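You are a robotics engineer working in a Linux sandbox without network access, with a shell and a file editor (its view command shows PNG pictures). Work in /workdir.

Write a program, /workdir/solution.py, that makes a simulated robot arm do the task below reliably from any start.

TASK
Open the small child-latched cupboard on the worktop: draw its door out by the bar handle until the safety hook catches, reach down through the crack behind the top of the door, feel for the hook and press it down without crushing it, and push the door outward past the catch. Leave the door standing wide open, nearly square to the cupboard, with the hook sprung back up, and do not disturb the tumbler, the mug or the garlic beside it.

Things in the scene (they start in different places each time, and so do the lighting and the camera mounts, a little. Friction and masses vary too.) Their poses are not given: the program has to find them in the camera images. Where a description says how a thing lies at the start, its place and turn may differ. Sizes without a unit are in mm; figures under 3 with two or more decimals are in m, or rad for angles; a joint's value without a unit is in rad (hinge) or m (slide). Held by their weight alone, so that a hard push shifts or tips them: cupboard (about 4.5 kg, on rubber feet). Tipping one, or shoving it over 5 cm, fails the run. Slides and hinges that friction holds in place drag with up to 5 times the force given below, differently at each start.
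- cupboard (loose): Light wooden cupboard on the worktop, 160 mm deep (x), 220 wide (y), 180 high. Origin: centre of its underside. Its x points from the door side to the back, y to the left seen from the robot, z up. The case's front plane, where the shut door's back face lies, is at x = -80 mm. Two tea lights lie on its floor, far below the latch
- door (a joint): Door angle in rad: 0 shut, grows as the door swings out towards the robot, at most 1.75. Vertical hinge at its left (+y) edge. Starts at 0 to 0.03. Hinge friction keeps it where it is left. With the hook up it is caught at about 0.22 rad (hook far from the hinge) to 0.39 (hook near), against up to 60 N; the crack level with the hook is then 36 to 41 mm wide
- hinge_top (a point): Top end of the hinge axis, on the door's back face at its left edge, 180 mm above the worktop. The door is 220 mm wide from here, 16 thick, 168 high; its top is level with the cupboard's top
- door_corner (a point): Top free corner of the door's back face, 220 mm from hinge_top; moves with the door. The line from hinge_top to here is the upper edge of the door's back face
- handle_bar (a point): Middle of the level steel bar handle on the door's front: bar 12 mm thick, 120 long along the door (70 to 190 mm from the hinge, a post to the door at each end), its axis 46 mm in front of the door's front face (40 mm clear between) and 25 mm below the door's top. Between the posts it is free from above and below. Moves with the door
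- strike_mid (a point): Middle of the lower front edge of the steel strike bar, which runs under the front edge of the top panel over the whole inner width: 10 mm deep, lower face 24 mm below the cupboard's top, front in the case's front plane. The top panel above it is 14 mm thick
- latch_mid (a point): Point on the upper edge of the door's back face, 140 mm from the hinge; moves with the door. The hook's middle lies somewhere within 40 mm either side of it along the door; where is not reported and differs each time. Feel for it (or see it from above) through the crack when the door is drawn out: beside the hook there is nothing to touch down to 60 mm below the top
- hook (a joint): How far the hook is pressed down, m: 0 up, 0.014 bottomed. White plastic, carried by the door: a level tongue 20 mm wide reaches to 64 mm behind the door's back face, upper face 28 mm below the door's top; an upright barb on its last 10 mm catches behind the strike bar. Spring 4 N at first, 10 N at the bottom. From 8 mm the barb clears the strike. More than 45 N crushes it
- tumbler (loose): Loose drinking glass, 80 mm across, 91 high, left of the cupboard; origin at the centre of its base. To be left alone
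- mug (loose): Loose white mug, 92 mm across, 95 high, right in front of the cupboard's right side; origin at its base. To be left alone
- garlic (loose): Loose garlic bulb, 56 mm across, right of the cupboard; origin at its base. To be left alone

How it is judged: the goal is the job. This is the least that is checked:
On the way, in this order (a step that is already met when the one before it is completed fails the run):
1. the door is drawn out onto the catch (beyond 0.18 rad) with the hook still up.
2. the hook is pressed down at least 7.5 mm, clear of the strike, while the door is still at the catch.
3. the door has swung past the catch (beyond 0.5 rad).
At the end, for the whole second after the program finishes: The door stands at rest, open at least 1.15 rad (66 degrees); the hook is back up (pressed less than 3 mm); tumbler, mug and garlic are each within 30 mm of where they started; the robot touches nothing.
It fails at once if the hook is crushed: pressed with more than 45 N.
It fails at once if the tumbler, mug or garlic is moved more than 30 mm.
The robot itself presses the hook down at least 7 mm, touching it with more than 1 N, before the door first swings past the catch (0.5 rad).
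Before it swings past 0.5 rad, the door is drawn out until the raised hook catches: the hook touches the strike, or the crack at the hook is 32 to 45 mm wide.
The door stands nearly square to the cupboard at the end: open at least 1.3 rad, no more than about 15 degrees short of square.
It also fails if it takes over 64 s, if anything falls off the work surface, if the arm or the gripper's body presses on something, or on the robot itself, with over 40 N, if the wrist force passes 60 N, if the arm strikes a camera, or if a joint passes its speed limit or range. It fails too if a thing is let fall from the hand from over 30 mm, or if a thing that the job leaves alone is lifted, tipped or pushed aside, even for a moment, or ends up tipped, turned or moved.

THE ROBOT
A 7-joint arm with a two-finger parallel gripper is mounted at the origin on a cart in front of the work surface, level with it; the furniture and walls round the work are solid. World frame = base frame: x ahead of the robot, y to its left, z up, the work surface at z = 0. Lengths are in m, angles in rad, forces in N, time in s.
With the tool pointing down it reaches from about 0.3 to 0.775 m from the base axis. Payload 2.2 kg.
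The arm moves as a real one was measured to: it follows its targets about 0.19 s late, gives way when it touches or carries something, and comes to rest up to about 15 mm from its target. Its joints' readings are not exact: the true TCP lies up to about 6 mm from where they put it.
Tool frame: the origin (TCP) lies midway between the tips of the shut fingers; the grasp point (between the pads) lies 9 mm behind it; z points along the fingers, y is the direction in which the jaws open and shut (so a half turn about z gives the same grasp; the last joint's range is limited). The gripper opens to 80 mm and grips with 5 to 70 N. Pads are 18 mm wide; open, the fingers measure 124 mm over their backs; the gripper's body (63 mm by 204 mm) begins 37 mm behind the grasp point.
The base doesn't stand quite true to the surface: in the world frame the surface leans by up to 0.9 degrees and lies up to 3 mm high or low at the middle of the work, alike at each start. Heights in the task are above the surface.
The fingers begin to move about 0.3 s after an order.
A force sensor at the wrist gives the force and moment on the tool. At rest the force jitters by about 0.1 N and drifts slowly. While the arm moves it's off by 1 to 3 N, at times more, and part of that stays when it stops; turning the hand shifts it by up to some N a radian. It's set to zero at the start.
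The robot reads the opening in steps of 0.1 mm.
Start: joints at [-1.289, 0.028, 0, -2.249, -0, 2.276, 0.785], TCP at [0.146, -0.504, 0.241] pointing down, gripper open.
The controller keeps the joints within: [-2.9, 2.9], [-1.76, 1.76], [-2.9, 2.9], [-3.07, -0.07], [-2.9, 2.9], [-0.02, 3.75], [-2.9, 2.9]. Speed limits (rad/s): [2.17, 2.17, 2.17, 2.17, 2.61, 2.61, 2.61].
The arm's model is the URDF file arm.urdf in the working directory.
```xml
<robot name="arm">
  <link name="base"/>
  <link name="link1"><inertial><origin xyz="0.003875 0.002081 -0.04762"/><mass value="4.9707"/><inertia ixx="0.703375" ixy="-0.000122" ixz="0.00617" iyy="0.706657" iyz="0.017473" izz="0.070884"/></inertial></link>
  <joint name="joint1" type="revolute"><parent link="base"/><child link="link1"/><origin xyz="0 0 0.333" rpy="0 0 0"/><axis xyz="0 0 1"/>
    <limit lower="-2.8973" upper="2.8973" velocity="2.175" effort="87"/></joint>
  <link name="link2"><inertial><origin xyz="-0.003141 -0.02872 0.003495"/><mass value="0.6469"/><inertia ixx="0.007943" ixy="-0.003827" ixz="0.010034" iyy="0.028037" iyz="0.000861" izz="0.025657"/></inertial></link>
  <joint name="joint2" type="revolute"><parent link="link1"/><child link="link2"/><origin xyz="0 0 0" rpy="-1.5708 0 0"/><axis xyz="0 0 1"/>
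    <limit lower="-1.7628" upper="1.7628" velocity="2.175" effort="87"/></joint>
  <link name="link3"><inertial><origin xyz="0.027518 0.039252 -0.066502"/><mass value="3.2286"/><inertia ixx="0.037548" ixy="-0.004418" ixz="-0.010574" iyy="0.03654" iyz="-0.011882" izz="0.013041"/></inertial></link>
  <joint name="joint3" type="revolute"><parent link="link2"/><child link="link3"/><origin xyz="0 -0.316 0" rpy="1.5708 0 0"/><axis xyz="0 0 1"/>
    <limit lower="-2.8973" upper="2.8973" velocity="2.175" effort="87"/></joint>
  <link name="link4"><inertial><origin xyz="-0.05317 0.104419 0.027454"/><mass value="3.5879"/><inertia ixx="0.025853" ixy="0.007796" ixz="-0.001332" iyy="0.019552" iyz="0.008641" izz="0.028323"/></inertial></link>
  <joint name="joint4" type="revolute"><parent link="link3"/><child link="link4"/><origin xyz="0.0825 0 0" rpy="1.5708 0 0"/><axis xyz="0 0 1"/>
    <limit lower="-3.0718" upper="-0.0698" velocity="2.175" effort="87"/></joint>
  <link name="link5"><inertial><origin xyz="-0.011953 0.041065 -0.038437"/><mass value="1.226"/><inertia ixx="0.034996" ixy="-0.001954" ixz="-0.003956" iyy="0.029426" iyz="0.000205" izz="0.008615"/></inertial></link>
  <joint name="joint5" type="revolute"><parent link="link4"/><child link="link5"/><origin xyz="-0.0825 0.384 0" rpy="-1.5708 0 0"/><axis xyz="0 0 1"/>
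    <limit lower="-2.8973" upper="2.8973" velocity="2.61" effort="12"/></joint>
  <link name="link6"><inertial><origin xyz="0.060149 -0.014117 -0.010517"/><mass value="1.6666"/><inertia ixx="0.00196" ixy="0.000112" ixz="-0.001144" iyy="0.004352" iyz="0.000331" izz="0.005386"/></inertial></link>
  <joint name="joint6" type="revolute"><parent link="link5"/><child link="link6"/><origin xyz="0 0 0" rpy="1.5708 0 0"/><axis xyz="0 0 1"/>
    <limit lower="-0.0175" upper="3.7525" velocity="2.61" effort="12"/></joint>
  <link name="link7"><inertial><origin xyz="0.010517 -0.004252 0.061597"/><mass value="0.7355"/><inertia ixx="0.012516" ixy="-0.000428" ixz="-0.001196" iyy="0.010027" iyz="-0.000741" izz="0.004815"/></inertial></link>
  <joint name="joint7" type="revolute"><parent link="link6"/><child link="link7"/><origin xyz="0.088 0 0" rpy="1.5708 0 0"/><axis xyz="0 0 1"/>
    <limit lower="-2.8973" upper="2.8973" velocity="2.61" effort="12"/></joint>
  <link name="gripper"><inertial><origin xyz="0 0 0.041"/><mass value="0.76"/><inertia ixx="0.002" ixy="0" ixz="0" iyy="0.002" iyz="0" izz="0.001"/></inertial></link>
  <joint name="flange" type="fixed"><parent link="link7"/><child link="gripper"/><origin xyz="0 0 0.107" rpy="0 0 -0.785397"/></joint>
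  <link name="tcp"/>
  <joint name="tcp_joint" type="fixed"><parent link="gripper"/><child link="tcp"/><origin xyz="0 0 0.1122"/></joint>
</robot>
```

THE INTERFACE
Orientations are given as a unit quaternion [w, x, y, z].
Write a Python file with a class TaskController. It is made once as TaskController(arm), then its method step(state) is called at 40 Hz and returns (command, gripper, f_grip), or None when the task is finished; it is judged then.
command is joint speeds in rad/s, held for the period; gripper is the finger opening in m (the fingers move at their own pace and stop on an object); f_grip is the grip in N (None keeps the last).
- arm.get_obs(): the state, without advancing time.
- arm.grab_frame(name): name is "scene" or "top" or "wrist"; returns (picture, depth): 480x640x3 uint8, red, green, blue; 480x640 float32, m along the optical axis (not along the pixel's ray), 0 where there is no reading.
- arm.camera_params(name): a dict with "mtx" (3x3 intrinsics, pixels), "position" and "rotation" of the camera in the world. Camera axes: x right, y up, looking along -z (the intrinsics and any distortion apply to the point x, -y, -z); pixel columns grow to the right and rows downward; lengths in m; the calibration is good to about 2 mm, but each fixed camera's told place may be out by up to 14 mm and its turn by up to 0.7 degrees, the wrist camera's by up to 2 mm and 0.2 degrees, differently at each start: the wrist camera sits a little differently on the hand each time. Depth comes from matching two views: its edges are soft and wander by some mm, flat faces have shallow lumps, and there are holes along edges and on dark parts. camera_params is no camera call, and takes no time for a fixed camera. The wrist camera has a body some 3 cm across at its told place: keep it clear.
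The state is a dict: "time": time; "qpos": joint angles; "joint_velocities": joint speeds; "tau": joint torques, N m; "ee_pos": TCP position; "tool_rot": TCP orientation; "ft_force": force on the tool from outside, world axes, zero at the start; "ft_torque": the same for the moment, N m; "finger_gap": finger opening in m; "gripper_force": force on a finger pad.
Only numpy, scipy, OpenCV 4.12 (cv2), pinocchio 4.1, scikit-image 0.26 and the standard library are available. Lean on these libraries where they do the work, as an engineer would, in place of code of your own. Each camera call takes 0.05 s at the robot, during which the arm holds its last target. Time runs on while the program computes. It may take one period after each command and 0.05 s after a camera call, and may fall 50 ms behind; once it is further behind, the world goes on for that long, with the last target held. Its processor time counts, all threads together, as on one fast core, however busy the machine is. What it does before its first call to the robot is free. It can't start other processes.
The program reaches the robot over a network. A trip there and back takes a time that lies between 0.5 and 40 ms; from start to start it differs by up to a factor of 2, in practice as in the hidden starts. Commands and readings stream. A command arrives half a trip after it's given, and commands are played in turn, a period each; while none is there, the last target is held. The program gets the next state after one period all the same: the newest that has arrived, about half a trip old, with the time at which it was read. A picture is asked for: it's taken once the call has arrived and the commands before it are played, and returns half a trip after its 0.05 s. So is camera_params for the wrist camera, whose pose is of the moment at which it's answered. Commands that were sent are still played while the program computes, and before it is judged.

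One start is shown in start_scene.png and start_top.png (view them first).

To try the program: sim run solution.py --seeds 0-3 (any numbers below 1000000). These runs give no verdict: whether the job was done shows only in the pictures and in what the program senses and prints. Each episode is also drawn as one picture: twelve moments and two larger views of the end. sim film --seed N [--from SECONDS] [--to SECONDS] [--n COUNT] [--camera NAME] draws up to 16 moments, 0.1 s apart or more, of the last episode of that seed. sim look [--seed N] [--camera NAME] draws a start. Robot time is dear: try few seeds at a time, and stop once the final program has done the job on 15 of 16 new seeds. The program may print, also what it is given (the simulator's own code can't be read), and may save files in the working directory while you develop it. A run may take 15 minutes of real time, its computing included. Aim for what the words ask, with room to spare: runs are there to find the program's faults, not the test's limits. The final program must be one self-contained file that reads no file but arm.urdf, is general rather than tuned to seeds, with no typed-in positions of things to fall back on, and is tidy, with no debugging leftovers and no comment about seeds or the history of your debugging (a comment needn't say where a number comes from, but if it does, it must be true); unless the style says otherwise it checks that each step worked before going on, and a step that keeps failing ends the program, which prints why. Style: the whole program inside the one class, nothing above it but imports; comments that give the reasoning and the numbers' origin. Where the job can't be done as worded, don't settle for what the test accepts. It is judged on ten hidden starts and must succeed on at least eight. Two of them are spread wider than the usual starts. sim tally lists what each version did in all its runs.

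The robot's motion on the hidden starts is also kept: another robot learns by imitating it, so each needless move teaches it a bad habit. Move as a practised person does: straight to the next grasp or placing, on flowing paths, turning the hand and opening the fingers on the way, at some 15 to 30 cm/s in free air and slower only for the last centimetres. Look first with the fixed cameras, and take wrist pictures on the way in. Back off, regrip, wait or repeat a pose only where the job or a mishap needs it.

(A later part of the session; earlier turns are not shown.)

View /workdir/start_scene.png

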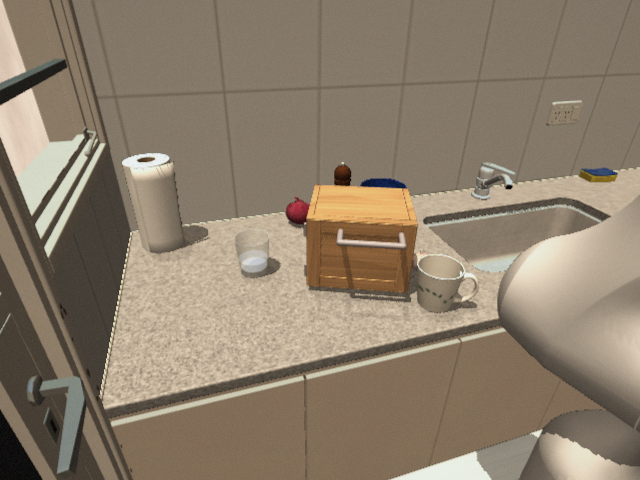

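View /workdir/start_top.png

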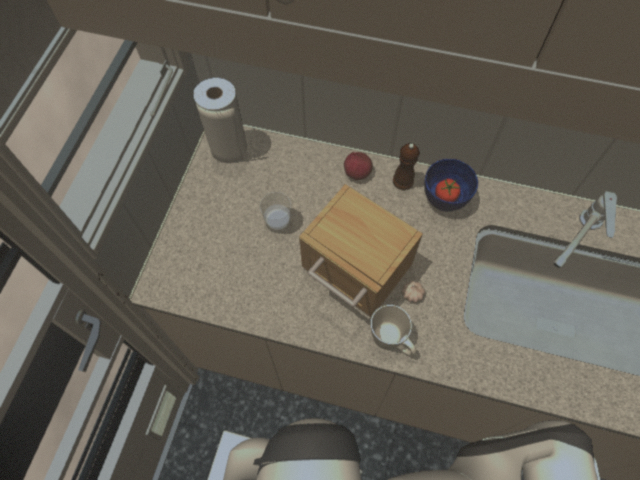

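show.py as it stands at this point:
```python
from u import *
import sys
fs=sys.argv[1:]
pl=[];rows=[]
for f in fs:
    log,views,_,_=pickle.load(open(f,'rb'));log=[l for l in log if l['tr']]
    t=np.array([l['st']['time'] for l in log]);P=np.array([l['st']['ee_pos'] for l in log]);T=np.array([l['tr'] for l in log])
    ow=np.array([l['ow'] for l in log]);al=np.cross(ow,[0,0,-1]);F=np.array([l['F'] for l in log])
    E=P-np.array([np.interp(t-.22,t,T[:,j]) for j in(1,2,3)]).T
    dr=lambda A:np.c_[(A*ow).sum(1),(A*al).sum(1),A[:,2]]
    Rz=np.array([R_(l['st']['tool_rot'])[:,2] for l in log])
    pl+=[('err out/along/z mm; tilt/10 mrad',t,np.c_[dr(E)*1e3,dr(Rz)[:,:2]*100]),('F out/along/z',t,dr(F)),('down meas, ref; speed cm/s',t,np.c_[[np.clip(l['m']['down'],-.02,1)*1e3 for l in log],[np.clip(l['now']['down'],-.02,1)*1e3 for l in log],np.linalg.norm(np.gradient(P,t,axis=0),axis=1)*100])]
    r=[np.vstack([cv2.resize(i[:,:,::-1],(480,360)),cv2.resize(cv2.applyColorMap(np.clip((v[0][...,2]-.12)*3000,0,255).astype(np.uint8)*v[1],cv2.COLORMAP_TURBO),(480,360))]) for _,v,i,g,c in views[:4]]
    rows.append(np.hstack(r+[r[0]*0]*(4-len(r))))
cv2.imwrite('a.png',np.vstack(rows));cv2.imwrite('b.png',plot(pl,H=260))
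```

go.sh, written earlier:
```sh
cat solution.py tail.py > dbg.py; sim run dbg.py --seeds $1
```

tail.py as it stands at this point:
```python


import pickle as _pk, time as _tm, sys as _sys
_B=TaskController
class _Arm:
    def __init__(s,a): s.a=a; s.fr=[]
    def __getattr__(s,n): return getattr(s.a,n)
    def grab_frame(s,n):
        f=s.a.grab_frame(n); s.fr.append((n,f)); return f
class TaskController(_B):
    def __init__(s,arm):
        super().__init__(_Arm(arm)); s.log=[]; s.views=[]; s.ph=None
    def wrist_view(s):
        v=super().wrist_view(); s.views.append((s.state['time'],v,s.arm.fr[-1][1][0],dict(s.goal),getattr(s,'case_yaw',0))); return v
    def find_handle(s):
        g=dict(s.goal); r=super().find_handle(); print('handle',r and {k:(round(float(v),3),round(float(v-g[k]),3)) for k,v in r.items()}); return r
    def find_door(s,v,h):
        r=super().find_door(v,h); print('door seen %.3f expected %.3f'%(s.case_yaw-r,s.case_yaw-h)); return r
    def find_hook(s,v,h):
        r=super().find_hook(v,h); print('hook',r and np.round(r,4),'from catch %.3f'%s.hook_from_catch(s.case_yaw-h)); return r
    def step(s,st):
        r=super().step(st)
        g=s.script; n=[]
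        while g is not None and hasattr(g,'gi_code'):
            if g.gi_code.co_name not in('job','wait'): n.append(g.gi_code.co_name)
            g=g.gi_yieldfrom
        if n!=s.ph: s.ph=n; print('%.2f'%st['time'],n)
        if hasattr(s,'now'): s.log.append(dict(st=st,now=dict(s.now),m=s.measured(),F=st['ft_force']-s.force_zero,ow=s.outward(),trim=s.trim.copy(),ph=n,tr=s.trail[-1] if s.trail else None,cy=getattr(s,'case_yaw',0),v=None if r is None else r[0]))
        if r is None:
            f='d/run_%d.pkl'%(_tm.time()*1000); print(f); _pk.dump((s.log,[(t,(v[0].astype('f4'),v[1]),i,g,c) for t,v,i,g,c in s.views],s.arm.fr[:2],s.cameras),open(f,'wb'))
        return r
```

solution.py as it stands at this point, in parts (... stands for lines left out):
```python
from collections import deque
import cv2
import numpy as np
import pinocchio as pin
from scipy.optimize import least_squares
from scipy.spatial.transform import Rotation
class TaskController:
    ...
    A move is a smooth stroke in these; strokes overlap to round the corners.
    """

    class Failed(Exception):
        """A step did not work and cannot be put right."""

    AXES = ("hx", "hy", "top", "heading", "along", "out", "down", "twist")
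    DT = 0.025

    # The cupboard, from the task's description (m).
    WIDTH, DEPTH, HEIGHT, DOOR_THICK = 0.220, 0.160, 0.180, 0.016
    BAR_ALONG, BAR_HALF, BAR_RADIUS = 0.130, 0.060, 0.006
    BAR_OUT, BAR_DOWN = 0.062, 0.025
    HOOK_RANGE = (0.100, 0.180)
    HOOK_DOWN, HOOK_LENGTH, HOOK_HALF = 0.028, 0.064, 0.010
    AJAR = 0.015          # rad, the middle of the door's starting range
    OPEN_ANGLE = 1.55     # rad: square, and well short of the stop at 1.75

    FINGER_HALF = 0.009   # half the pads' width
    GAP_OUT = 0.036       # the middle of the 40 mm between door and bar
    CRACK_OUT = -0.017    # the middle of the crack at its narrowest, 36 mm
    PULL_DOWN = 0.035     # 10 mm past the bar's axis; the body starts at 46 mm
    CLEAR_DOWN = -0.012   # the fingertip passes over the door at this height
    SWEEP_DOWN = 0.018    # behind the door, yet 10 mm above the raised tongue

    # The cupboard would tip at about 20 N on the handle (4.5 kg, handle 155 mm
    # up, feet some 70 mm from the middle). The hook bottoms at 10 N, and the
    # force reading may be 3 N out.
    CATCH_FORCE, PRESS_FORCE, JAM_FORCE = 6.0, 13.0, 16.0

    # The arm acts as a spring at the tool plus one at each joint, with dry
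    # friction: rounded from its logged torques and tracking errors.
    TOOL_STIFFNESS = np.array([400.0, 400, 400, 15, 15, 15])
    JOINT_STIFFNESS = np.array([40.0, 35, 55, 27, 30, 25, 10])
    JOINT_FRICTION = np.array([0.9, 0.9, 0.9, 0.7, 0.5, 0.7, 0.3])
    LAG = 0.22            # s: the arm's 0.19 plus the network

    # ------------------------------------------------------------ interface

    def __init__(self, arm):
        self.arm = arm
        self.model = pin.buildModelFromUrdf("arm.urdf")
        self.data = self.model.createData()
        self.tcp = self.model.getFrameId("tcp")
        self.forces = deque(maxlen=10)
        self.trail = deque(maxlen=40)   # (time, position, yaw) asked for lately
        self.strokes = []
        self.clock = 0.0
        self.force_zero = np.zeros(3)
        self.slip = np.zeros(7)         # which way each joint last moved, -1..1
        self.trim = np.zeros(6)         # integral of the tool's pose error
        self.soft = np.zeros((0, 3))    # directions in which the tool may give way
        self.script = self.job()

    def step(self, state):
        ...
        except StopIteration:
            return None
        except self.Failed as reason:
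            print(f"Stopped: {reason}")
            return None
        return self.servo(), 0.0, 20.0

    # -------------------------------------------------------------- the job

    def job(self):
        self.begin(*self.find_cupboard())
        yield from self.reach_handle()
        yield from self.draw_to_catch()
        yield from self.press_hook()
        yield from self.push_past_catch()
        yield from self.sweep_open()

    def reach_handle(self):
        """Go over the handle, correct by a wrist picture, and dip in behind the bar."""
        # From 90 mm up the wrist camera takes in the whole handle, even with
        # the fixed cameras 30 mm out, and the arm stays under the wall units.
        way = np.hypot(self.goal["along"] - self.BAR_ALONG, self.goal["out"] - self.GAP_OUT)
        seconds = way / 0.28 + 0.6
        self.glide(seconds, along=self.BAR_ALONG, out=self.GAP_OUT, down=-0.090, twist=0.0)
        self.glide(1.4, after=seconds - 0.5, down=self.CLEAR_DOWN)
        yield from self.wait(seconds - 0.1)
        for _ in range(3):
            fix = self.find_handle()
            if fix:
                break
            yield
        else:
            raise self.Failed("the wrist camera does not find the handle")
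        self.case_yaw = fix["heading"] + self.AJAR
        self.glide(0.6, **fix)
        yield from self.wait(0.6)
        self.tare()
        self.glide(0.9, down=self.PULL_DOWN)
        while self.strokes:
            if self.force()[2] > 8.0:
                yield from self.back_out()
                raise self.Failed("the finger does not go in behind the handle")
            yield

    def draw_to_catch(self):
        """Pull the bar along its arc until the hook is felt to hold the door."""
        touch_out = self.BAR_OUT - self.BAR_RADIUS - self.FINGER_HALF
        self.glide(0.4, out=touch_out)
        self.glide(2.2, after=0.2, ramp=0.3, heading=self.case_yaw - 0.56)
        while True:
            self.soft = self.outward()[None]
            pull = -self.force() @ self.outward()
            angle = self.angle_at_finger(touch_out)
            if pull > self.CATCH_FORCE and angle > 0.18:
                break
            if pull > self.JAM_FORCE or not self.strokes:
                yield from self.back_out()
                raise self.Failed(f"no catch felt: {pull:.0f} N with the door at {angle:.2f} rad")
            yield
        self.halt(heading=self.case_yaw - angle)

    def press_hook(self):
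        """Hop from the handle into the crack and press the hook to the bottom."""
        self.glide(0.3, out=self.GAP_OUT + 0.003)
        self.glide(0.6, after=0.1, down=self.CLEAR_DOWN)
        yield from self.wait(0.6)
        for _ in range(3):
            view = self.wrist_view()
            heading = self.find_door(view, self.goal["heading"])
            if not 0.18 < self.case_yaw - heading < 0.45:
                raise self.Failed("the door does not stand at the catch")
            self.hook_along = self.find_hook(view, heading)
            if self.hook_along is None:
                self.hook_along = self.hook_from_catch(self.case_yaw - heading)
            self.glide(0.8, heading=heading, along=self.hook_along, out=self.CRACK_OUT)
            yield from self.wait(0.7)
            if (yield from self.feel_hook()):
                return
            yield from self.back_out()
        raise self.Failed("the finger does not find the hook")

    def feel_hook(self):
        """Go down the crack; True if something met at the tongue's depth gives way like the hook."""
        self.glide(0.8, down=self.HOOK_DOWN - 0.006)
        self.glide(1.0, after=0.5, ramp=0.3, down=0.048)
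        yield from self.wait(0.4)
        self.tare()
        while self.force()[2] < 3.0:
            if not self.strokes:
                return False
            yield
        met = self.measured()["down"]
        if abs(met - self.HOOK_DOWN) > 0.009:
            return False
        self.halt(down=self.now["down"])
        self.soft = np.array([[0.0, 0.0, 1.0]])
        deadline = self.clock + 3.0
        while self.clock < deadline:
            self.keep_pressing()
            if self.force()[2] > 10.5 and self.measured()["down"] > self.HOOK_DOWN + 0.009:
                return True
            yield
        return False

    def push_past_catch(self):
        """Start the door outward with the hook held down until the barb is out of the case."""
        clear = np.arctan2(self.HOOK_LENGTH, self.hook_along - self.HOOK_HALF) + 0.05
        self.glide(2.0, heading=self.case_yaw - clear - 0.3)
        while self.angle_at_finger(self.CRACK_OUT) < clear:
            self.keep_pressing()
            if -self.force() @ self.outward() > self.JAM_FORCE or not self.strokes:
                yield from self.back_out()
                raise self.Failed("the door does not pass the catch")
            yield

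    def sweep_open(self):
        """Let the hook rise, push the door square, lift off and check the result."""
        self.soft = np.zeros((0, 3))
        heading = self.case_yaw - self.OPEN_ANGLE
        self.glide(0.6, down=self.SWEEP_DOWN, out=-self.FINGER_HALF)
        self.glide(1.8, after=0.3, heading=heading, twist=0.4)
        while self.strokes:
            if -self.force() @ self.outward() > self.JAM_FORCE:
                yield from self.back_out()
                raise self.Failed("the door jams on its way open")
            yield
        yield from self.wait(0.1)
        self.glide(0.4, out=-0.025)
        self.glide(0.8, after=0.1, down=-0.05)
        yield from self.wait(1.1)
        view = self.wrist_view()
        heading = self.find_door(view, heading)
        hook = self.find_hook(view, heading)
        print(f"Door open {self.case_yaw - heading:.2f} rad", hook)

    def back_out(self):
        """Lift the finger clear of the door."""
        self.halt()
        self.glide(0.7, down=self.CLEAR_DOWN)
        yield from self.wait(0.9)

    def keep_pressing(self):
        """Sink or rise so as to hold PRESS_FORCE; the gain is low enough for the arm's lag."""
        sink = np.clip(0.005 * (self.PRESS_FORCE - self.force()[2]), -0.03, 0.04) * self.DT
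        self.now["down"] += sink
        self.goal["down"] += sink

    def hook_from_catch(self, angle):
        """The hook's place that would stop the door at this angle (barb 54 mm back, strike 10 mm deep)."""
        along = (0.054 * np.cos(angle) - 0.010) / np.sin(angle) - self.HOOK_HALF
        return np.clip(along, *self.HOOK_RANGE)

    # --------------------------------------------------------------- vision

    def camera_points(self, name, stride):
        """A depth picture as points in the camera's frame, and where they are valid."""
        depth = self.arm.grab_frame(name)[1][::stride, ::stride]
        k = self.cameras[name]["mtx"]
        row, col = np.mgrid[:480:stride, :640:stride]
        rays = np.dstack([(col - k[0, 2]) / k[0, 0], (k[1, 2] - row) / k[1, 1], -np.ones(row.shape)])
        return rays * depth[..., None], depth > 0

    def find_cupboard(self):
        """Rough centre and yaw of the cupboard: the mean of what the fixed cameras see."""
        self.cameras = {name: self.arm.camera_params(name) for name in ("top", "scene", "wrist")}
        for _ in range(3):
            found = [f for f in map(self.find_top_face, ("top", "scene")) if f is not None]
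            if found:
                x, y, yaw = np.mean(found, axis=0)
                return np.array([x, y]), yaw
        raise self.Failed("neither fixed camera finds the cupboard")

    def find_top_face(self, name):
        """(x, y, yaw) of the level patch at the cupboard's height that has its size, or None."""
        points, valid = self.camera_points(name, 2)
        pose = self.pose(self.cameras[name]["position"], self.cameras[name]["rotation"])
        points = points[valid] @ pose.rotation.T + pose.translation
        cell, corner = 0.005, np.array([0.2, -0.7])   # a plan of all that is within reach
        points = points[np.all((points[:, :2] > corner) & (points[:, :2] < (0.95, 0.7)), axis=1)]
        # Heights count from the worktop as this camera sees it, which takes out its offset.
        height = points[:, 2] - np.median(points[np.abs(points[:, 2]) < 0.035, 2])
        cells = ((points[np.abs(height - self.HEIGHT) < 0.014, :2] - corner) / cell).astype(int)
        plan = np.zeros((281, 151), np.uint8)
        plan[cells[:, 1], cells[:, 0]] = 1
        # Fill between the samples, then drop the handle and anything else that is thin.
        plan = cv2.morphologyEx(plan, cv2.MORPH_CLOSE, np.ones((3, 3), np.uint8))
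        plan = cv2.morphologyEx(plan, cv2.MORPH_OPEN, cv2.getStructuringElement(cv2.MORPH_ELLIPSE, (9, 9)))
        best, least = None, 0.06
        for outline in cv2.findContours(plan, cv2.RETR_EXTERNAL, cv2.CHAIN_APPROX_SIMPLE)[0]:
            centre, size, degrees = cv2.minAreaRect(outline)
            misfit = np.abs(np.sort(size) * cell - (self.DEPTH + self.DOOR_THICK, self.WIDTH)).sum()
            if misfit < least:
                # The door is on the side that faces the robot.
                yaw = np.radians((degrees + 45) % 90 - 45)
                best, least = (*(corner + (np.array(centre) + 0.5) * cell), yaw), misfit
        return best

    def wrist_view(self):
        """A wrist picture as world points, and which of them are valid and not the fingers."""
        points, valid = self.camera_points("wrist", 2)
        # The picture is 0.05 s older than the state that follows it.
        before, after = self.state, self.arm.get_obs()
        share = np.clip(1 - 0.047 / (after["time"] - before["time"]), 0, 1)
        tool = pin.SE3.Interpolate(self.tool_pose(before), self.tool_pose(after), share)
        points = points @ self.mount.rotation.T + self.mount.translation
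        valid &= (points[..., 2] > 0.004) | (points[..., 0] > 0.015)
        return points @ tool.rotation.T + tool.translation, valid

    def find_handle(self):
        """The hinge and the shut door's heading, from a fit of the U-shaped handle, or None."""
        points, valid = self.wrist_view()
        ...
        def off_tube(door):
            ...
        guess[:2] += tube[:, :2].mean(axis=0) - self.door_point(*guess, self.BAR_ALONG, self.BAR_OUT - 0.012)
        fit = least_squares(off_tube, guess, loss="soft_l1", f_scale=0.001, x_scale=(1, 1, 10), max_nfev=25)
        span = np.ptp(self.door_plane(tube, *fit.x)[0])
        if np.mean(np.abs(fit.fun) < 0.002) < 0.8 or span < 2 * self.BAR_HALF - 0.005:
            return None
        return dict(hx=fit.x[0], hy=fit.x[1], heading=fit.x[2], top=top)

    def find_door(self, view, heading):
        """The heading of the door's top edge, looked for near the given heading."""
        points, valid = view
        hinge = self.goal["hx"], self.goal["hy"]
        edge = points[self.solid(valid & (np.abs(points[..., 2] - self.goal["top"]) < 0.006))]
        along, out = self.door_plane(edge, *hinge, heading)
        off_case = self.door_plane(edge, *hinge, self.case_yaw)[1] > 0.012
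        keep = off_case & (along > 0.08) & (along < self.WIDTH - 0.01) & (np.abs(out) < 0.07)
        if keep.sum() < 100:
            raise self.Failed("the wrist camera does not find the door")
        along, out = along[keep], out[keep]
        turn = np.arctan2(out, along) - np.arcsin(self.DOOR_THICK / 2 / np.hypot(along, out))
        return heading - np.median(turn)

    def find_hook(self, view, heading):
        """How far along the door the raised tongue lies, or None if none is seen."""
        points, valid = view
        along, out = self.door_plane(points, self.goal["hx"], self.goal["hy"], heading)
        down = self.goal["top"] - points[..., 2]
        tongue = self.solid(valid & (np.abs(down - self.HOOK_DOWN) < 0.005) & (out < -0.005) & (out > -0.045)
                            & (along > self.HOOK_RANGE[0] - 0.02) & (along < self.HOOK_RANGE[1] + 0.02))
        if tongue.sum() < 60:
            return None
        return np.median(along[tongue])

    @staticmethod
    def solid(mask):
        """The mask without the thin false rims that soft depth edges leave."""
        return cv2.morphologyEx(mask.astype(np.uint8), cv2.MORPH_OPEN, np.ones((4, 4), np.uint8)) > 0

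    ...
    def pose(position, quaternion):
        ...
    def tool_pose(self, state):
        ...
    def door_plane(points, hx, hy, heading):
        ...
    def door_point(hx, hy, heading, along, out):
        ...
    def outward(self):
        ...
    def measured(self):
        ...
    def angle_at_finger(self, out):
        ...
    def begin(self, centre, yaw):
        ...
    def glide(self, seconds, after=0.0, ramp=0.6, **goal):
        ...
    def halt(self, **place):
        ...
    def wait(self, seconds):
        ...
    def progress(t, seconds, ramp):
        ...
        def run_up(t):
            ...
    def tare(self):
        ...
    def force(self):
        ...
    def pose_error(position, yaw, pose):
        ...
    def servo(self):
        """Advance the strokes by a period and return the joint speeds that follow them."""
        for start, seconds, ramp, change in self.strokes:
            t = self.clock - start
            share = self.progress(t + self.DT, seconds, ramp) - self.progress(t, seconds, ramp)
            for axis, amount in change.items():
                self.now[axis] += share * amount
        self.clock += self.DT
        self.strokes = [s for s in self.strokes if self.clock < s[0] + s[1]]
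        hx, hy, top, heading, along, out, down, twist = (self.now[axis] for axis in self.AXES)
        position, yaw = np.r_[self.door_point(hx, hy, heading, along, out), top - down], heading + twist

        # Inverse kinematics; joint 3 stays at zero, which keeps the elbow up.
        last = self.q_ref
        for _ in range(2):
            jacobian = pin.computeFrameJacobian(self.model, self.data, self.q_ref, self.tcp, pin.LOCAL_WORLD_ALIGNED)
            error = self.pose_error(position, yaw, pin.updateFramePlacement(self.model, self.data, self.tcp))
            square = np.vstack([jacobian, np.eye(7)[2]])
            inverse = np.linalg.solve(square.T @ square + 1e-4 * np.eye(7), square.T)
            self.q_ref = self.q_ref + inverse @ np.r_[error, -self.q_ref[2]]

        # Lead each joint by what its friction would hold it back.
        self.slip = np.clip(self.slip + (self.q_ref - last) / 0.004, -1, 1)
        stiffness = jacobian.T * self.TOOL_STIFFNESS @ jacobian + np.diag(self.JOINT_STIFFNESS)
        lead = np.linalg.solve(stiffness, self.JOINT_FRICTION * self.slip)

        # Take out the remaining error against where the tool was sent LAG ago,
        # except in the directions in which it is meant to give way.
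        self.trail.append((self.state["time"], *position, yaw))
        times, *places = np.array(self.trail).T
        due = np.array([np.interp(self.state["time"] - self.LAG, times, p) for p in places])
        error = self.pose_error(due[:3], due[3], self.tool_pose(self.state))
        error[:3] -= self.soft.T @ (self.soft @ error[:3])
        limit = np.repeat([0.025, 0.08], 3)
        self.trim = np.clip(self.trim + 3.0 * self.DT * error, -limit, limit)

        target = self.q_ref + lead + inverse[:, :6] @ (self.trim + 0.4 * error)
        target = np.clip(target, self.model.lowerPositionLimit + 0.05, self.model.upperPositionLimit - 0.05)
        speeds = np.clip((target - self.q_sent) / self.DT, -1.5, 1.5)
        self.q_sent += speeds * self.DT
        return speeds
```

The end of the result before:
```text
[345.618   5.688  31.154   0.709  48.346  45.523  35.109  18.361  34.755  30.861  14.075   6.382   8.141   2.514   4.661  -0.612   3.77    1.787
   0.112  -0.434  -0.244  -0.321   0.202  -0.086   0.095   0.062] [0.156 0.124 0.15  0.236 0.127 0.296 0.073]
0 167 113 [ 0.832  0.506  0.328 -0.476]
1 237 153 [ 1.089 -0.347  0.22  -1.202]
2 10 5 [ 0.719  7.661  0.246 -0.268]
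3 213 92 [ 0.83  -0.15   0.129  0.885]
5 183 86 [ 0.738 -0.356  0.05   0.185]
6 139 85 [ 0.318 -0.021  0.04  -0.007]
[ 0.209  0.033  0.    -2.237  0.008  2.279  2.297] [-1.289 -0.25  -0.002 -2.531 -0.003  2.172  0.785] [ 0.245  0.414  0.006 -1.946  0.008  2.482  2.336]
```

```bash
cd /workdir; cat > ed.py <<'E'
s=open('solution.py').read()
a=s.index('    # -------------------------------------------------------------- the job'); b=s.index('    # --------------------------------------------------------------- vision')
s=s[:a]+'''    # -------------------------------------------------------------- the job

    def job(self):
        self.begin(*self.find_cupboard())
        yield from self.reach_handle()
        yield from self.draw_to_catch()
        yield from self.press_hook()
        yield from self.push_past_catch()
        yield from self.sweep_open()

    def reach_handle(self):
        """Go over the handle, correct by a wrist picture, and dip in behind the bar."""
        way = np.hypot(self.goal["along"] - self.PULL_ALONG, self.goal["out"] - self.GAP_OUT)
        seconds = way / 0.28 + 0.6
        self.glide(seconds, along=self.PULL_ALONG, out=self.GAP_OUT, down=self.LOOK_DOWN, twist=0.0)
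        self.glide(0.9, after=seconds - 0.5, down=-0.045)
        yield from self.wait(seconds - 0.05)
        for _ in range(self.TRIES):
            fix = self.find_handle()
            if fix:
                self.case_yaw = fix["heading"] + self.AJAR
                self.glide(0.55, **fix)
                self.glide(1.1, after=0.1, down=self.PULL_DOWN)
                if (yield from self.descend(self.BAR_DOWN)):
                    return
            yield from self.back_out(self.LOOK_DOWN)
        raise self.Failed("the finger cannot be put behind the handle")

    def draw_to_catch(self):
        """Pull until the door stops, and see that the hook is what stops it."""
        for _ in range(self.TRIES):
            angle = yield from self.pull_until_held()
            # Let go of the bar; the turn of direction is the moment for a picture.
            self.halt()
            self.glide(0.3, heading=self.case_yaw - angle, out=self.GAP_OUT + 0.002)
            yield from self.wait(0.25)
            self.soft = self.NO_AXES
            if self.look_into_crack(self.case_yaw - angle):
                return
        yield from self.back_out()
        raise self.Failed("the door does not come out as far as the catch")

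    def pull_until_held(self):
        """Draw the bar along its arc at 4.5 cm/s; returns the door's angle when it stops."""
        self.soft = self.ALL_AXES
        touch_out = self.BAR_OUT - self.BAR_RADIUS - self.FINGER_HALF
        end, rate = self.case_yaw - 0.65, 0.29
        self.glide(0.4, out=touch_out)
        self.glide((self.goal["heading"] - end) / rate + 0.3, after=0.15, ramp=0.3, heading=end)
        pulls, angles = deque(maxlen=16), deque(maxlen=3)
        while self.strokes:
            pulls.append(-self.force() @ self.outward())
            angles.append(self.angle_at_finger(touch_out))
            # The hinge's drag differs from start to start, so the catch is told
            # by a rise above it while the finger comes to a stand.
            stands = angles[-1] - angles[0] < 0.4 * rate * 2 * self.DT
            if angles[-1] > 0.18 and len(pulls) == pulls.maxlen and stands and pulls[-1] > np.median(pulls) + 2.0:
                return angles[-1]
            if pulls[-1] > self.JAM_FORCE:
                return angles[-1]
            yield
        yield from self.back_out()
        raise self.Failed("no catch is felt")

    def look_into_crack(self, heading):
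        """Place the door, the case's edge and the hook; True if the door is at the catch."""
        view = self.wrist_view()
        self.door_heading = self.find_door(view, heading)
        self.case_yaw = self.find_case(view, self.door_heading)
        angle = self.case_yaw - self.door_heading
        self.hook_along = self.find_hook(view, self.door_heading) or self.hook_from_catch(angle)
        # The crack at a caught hook is 36 to 41 mm; allow 3 mm for the camera.
        return self.hook_along * np.sin(angle) > 0.033

    def press_hook(self):
        """Hop over the door into the crack and press the hook to the bottom."""
        self.glide(0.6, down=self.CLEAR_DOWN)
        yield from self.wait(0.3)
        # After a miss, feel a hook's width to either side.
        for shift in (0.0, 2 * self.HOOK_HALF, -2 * self.HOOK_HALF):
            self.hook_along = np.clip(self.hook_along + shift, *self.HOOK_RANGE)
            self.glide(0.8, heading=self.door_heading, along=self.hook_along, out=self.CRACK_OUT)
            self.glide(0.9, after=0.6, down=self.HOOK_DOWN + 0.004)
            if (yield from self.descend(self.HOOK_DOWN - 0.012)) and (yield from self.feel_hook()):
                return
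            yield from self.back_out()
            if not self.look_into_crack(self.door_heading):
                raise self.Failed("the door has left the catch")
        raise self.Failed("the finger does not find the hook")

    def feel_hook(self):
        """Sink on by force; True once a spring at the tongue's depth has been pressed home."""
        self.soft = self.ALL_AXES
        deadline = self.clock + 3.0
        while self.clock < deadline:
            if not self.strokes:
                self.keep_pressing()
            pressed, force = self.measured()["down"] - self.HOOK_DOWN, self.force()[2]
            if pressed > 0.009 and force > 10.5:
                return True
            if pressed > 0.009 and force < 3.0 or force > self.PRESS_FORCE + 7.0:
                break   # nothing there, where the spring would give 8 N; or something solid
            yield
        return False

    def push_past_catch(self):
        """Start the door's swing with the hook held down until the barb is out of the case."""
        # Near the base the finger shifts towards the hinge, to end 0.32 m from the base axis.
        heading = self.case_yaw - self.OPEN_ANGLE
        hinge = self.goal["hx"], self.goal["hy"]
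        self.sweep_along = self.hook_along
        while self.sweep_along > 0.11 and np.hypot(*self.door_point(*hinge, heading, self.sweep_along, 0)) < 0.32:
            self.sweep_along -= 0.005
        self.glide(2.5, ramp=0.8, heading=heading)
        clear = np.arctan2(self.HOOK_LENGTH, self.hook_along - self.HOOK_HALF)
        while self.angle_at_finger(self.CRACK_OUT) < clear:
            self.keep_pressing()
            yield from self.push_on("the door does not pass the catch")

    def sweep_open(self):
        """Let the hook rise, push the door square, lift off and check the result."""
        heading = self.goal["heading"]
        # The hand falls behind the door's turn as far as needed to keep joint 7
        # under 2.6 rad; pointing down, that joint is bearing - yaw + 45 degrees.
        x, y = self.door_point(self.goal["hx"], self.goal["hy"], heading, self.sweep_along, 0.0)
        twist = max(0.0, np.arctan2(y, x) - heading + np.pi / 4 - 2.6)
        # A twisted finger (32 mm broad) meets the door with its corner.
        out = -self.FINGER_HALF * np.cos(twist) - 0.016 * np.sin(twist)
        self.glide(0.5, down=self.SWEEP_DOWN)
        for _ in range(self.TRIES):
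            self.glide(1.0, after=0.2, along=self.sweep_along, out=out, twist=twist)
            while self.strokes:
                if self.measured()["down"] < self.HOOK_DOWN:
                    self.soft = self.ALL_AXES[1:]
                yield from self.push_on("the door jams on its way open")
            self.glide(0.4, out=out - 0.012)
            self.glide(0.7, after=0.15, down=-0.035)
            yield from self.wait(0.85 + self.LAG)
            self.soft = self.NO_AXES
            view = self.wrist_view()
            seen = self.find_door(view, heading)
            angle = self.case_yaw - seen
            if angle > self.OPEN_ANGLE - 0.15:
                if self.find_hook(view, seen) is None:
                    raise self.Failed("the door is open, but the hook is not seen back up")
                print(f"Done: the door stands open at {np.degrees(angle):.0f} degrees with the hook up.")
                return
            # Short of square: dip in behind the door again and push on.
            self.glide(0.8, heading=seen, out=out - 0.012)
            self.glide(0.8, after=0.6, down=self.SWEEP_DOWN)
            if not (yield from self.descend(self.SWEEP_DOWN - 0.005)):
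                yield from self.back_out()
                break
            self.glide(1.5, heading=heading)
        raise self.Failed("the door does not stay square to the cupboard")

    def descend(self, down):
        """Follow the strokes until the fingertip is this deep; False if it lands on something."""
        deadline = self.clock + 3.0
        while self.clock < deadline:
            depth = self.measured()["down"]
            if depth < -0.008:
                self.tare()
            elif self.force()[2] > 8.0:
                return False
            if depth > down:
                return True
            yield
        return False

    def push_on(self, trouble):
        """One period of pushing the door, given up before the cupboard would tip."""
        if -self.force() @ self.outward() > self.JAM_FORCE or not self.strokes:
            yield from self.back_out()
            raise self.Failed(trouble)
        yield

    def back_out(self, down=CLEAR_DOWN):
        """Take the load off the finger and lift it clear of the door."""
        self.halt()
        self.glide(0.25, **self.measured())
        self.glide(0.8, after=0.1, down=down)
        yield from self.wait(0.4)
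        self.soft = self.NO_AXES
        yield from self.wait(0.5 + self.LAG)

    def keep_pressing(self):
        """Sink or rise so as to hold PRESS_FORCE; the gain is low enough for the arm's lag."""
        sink = np.clip(0.007 * (self.PRESS_FORCE - self.force()[2]), -0.03, 0.05) * self.DT
        self.now["down"] += sink
        self.goal["down"] += sink

    def hook_from_catch(self, angle):
        """The hook's place that would stop the door at this angle (barb 54 mm back, strike 10 mm deep)."""
        along = (0.054 * np.cos(angle) - 0.010) / np.sin(angle) - self.HOOK_HALF
        return np.clip(along, *self.HOOK_RANGE)

'''+s[b:]
a=s.index('    def find_door('); b=s.index('    def find_hook(')
s=s[:a]+'''    def find_door(self, view, heading):
        """The heading of the door's back face, looked for near the given heading."""
        points, valid = view
        along, out = self.door_plane(points, self.goal["hx"], self.goal["hy"], heading)
        down = self.goal["top"] - points[..., 2]
        # The strip between the door's top and the handle, barb and tongue.
        face = self.solid(valid & (down > 0.005) & (down < 0.016) & (along > 0.07) & (along < self.WIDTH))
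        face &= np.abs(out) < 0.08
        if face.sum() < 100:
            raise self.Failed("the wrist camera does not find the door")
        return heading - np.median(np.arctan2(out[face], along[face]))

    def find_case(self, view, heading):
        """The case's yaw from its top front edge, behind a door with this heading."""
        points, valid = view
        hinge = self.goal["hx"], self.goal["hy"]
        panel = valid & (np.abs(points[..., 2] - self.goal["top"]) < 0.004)
        panel &= self.door_plane(points, *hinge, heading)[1] < -0.008
        along, out = self.door_plane(points[self.solid(panel)], *hinge, self.case_yaw)
        turn = np.arctan2(out, along)[along > 0.09]
        if len(turn) < 100:
            return self.case_yaw
        return self.case_yaw - np.clip(np.percentile(turn, 99), -0.03, 0.03)

'''+s[b:]
a=s.index('    def halt('); b=s.index('    def wait(')
s=s[:a]+'''    def halt(self):
        self.strokes = []
        self.goal = dict(self.now)

'''+s[b:]
def rep(a,b):
    global s
    assert s.count(a)==1,a
    s=s.replace(a,b)
rep("self.soft = np.zeros((0, 3))    # directions in which the tool may give way","self.soft = self.NO_AXES        # directions in which the tool may give way")
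rep("    DT = 0.025\n","    NO_AXES, ALL_AXES = np.zeros((0, 3)), np.eye(3)\n    DT = 0.025\n    TRIES = 3\n")
rep("    GAP_OUT =","    PULL_ALONG = 0.150    # puts the camera, 12 mm off-centre, over the hook's range\n    GAP_OUT =")
rep("    CLEAR_DOWN = -0.012 ","    LOOK_DOWN = -0.090    # the wrist camera takes in the whole handle from here\n    CLEAR_DOWN = -0.015 ")
rep("CATCH_FORCE, PRESS_FORCE, JAM_FORCE = 6.0, 13.0, 16.0","PRESS_FORCE, JAM_FORCE = 13.0, 17.0")
rep("LAG = 0.22            # s: the arm's 0.19 plus the network","LAG = 0.25            # s from command to motion, as logged, network included")
rep("last) / 0.004","last) / 0.003")
rep("3.0 * self.DT * error","2.5 * self.DT * error")
rep("self.soft = self.ALL_AXES[1:]","self.soft = np.array([np.cross(self.outward(), (0, 0, 1)), (0, 0, 1)])")
open('solution.py','w').write(s)
E
python3 ed.py; sed -i 's/t-.22/t-.25/' show.py
python3 - <<'E'
s=open('/workdir/tail.py').read()
s=s.replace("    def step(","    def find_case(s,v,h):\n        r=super().find_case(v,h); print('case shift %.3f angle %.3f'%(r-s.case_yaw,r-h)); return r\n    def step(").replace("('job','wait')","('job','wait','push_on')")
open('/workdir/tail.py','w').write(s)
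E
sh go.sh 2-3; python3 show.py $(ls d/run*|tail -2)
```

View /workdir/a.png

View /workdir/b.png

```text
seed 2: ran (13.37 s)
  peaks (forces smoothed over 0.04 s; joint_speed as a share of its limit): {'wrist_N': 15.1, 'joint_speed': 0.39}
  printed:
    0.00 ['reach_handle']
    handle {'hx': (0.568, 0.001), 'hy': (0.102, -0.014), 'heading': (0.117, 0.036), 'top': (0.181, 0.001)}
    2.90 ['reach_handle', 'descend']
    4.10 ['draw_to_catch', 'pull_until_held']
    5.58 ['draw_to_catch']
    door seen 0.259 expected 0.251
    case shift 0.003 angle 0.262
    hook 0.1558 from catch 0.153
    5.83 ['press_hook']
    6.19 ['press_hook', 'feel_hook']
    8.39 ['push_past_catch']
    9.32 ['sweep_open']
    door seen 1.556 expected 1.550
    hook 0.1528 from catch 0.100
    Done: the door stands open at 89 degrees with the hook up.
    11.99 []
    d/run_1799217630907.pkl
seed 3: ran (13.82 s, 0.05 s of it while the program computed)
  peaks (forces smoothed over 0.04 s; joint_speed as a share of its limit): {'wrist_N': 16.22, 'joint_speed': 0.36}
  printed:
    0.00 ['reach_handle']
    handle {'hx': (0.478, 0.007), 'hy': (0.193, -0.001), 'heading': (0.078, -0.002), 'top': (0.183, 0.003)}
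    2.98 ['reach_handle', 'descend']
    4.19 ['draw_to_catch', 'pull_until_held']
    5.94 ['draw_to_catch']
    door seen 0.314 expected 0.317
    case shift -0.030 angle 0.284
    hook 0.1312 from catch 0.140
    6.19 ['press_hook']
    6.58 ['press_hook', 'feel_hook']
    8.76 ['push_past_catch']
    9.83 ['sweep_open']
    door seen 1.528 expected 1.550
    hook 0.1311 from catch 0.100
    Done: the door stands open at 88 degrees with the hook up.
    12.36 []
    d/run_1799217630548.pkl
seed 2 drawn, picture: /workdir/pics/film_9_2.png
seed 3 drawn, picture: /workdir/pics/film_9_3.png
2 run
```

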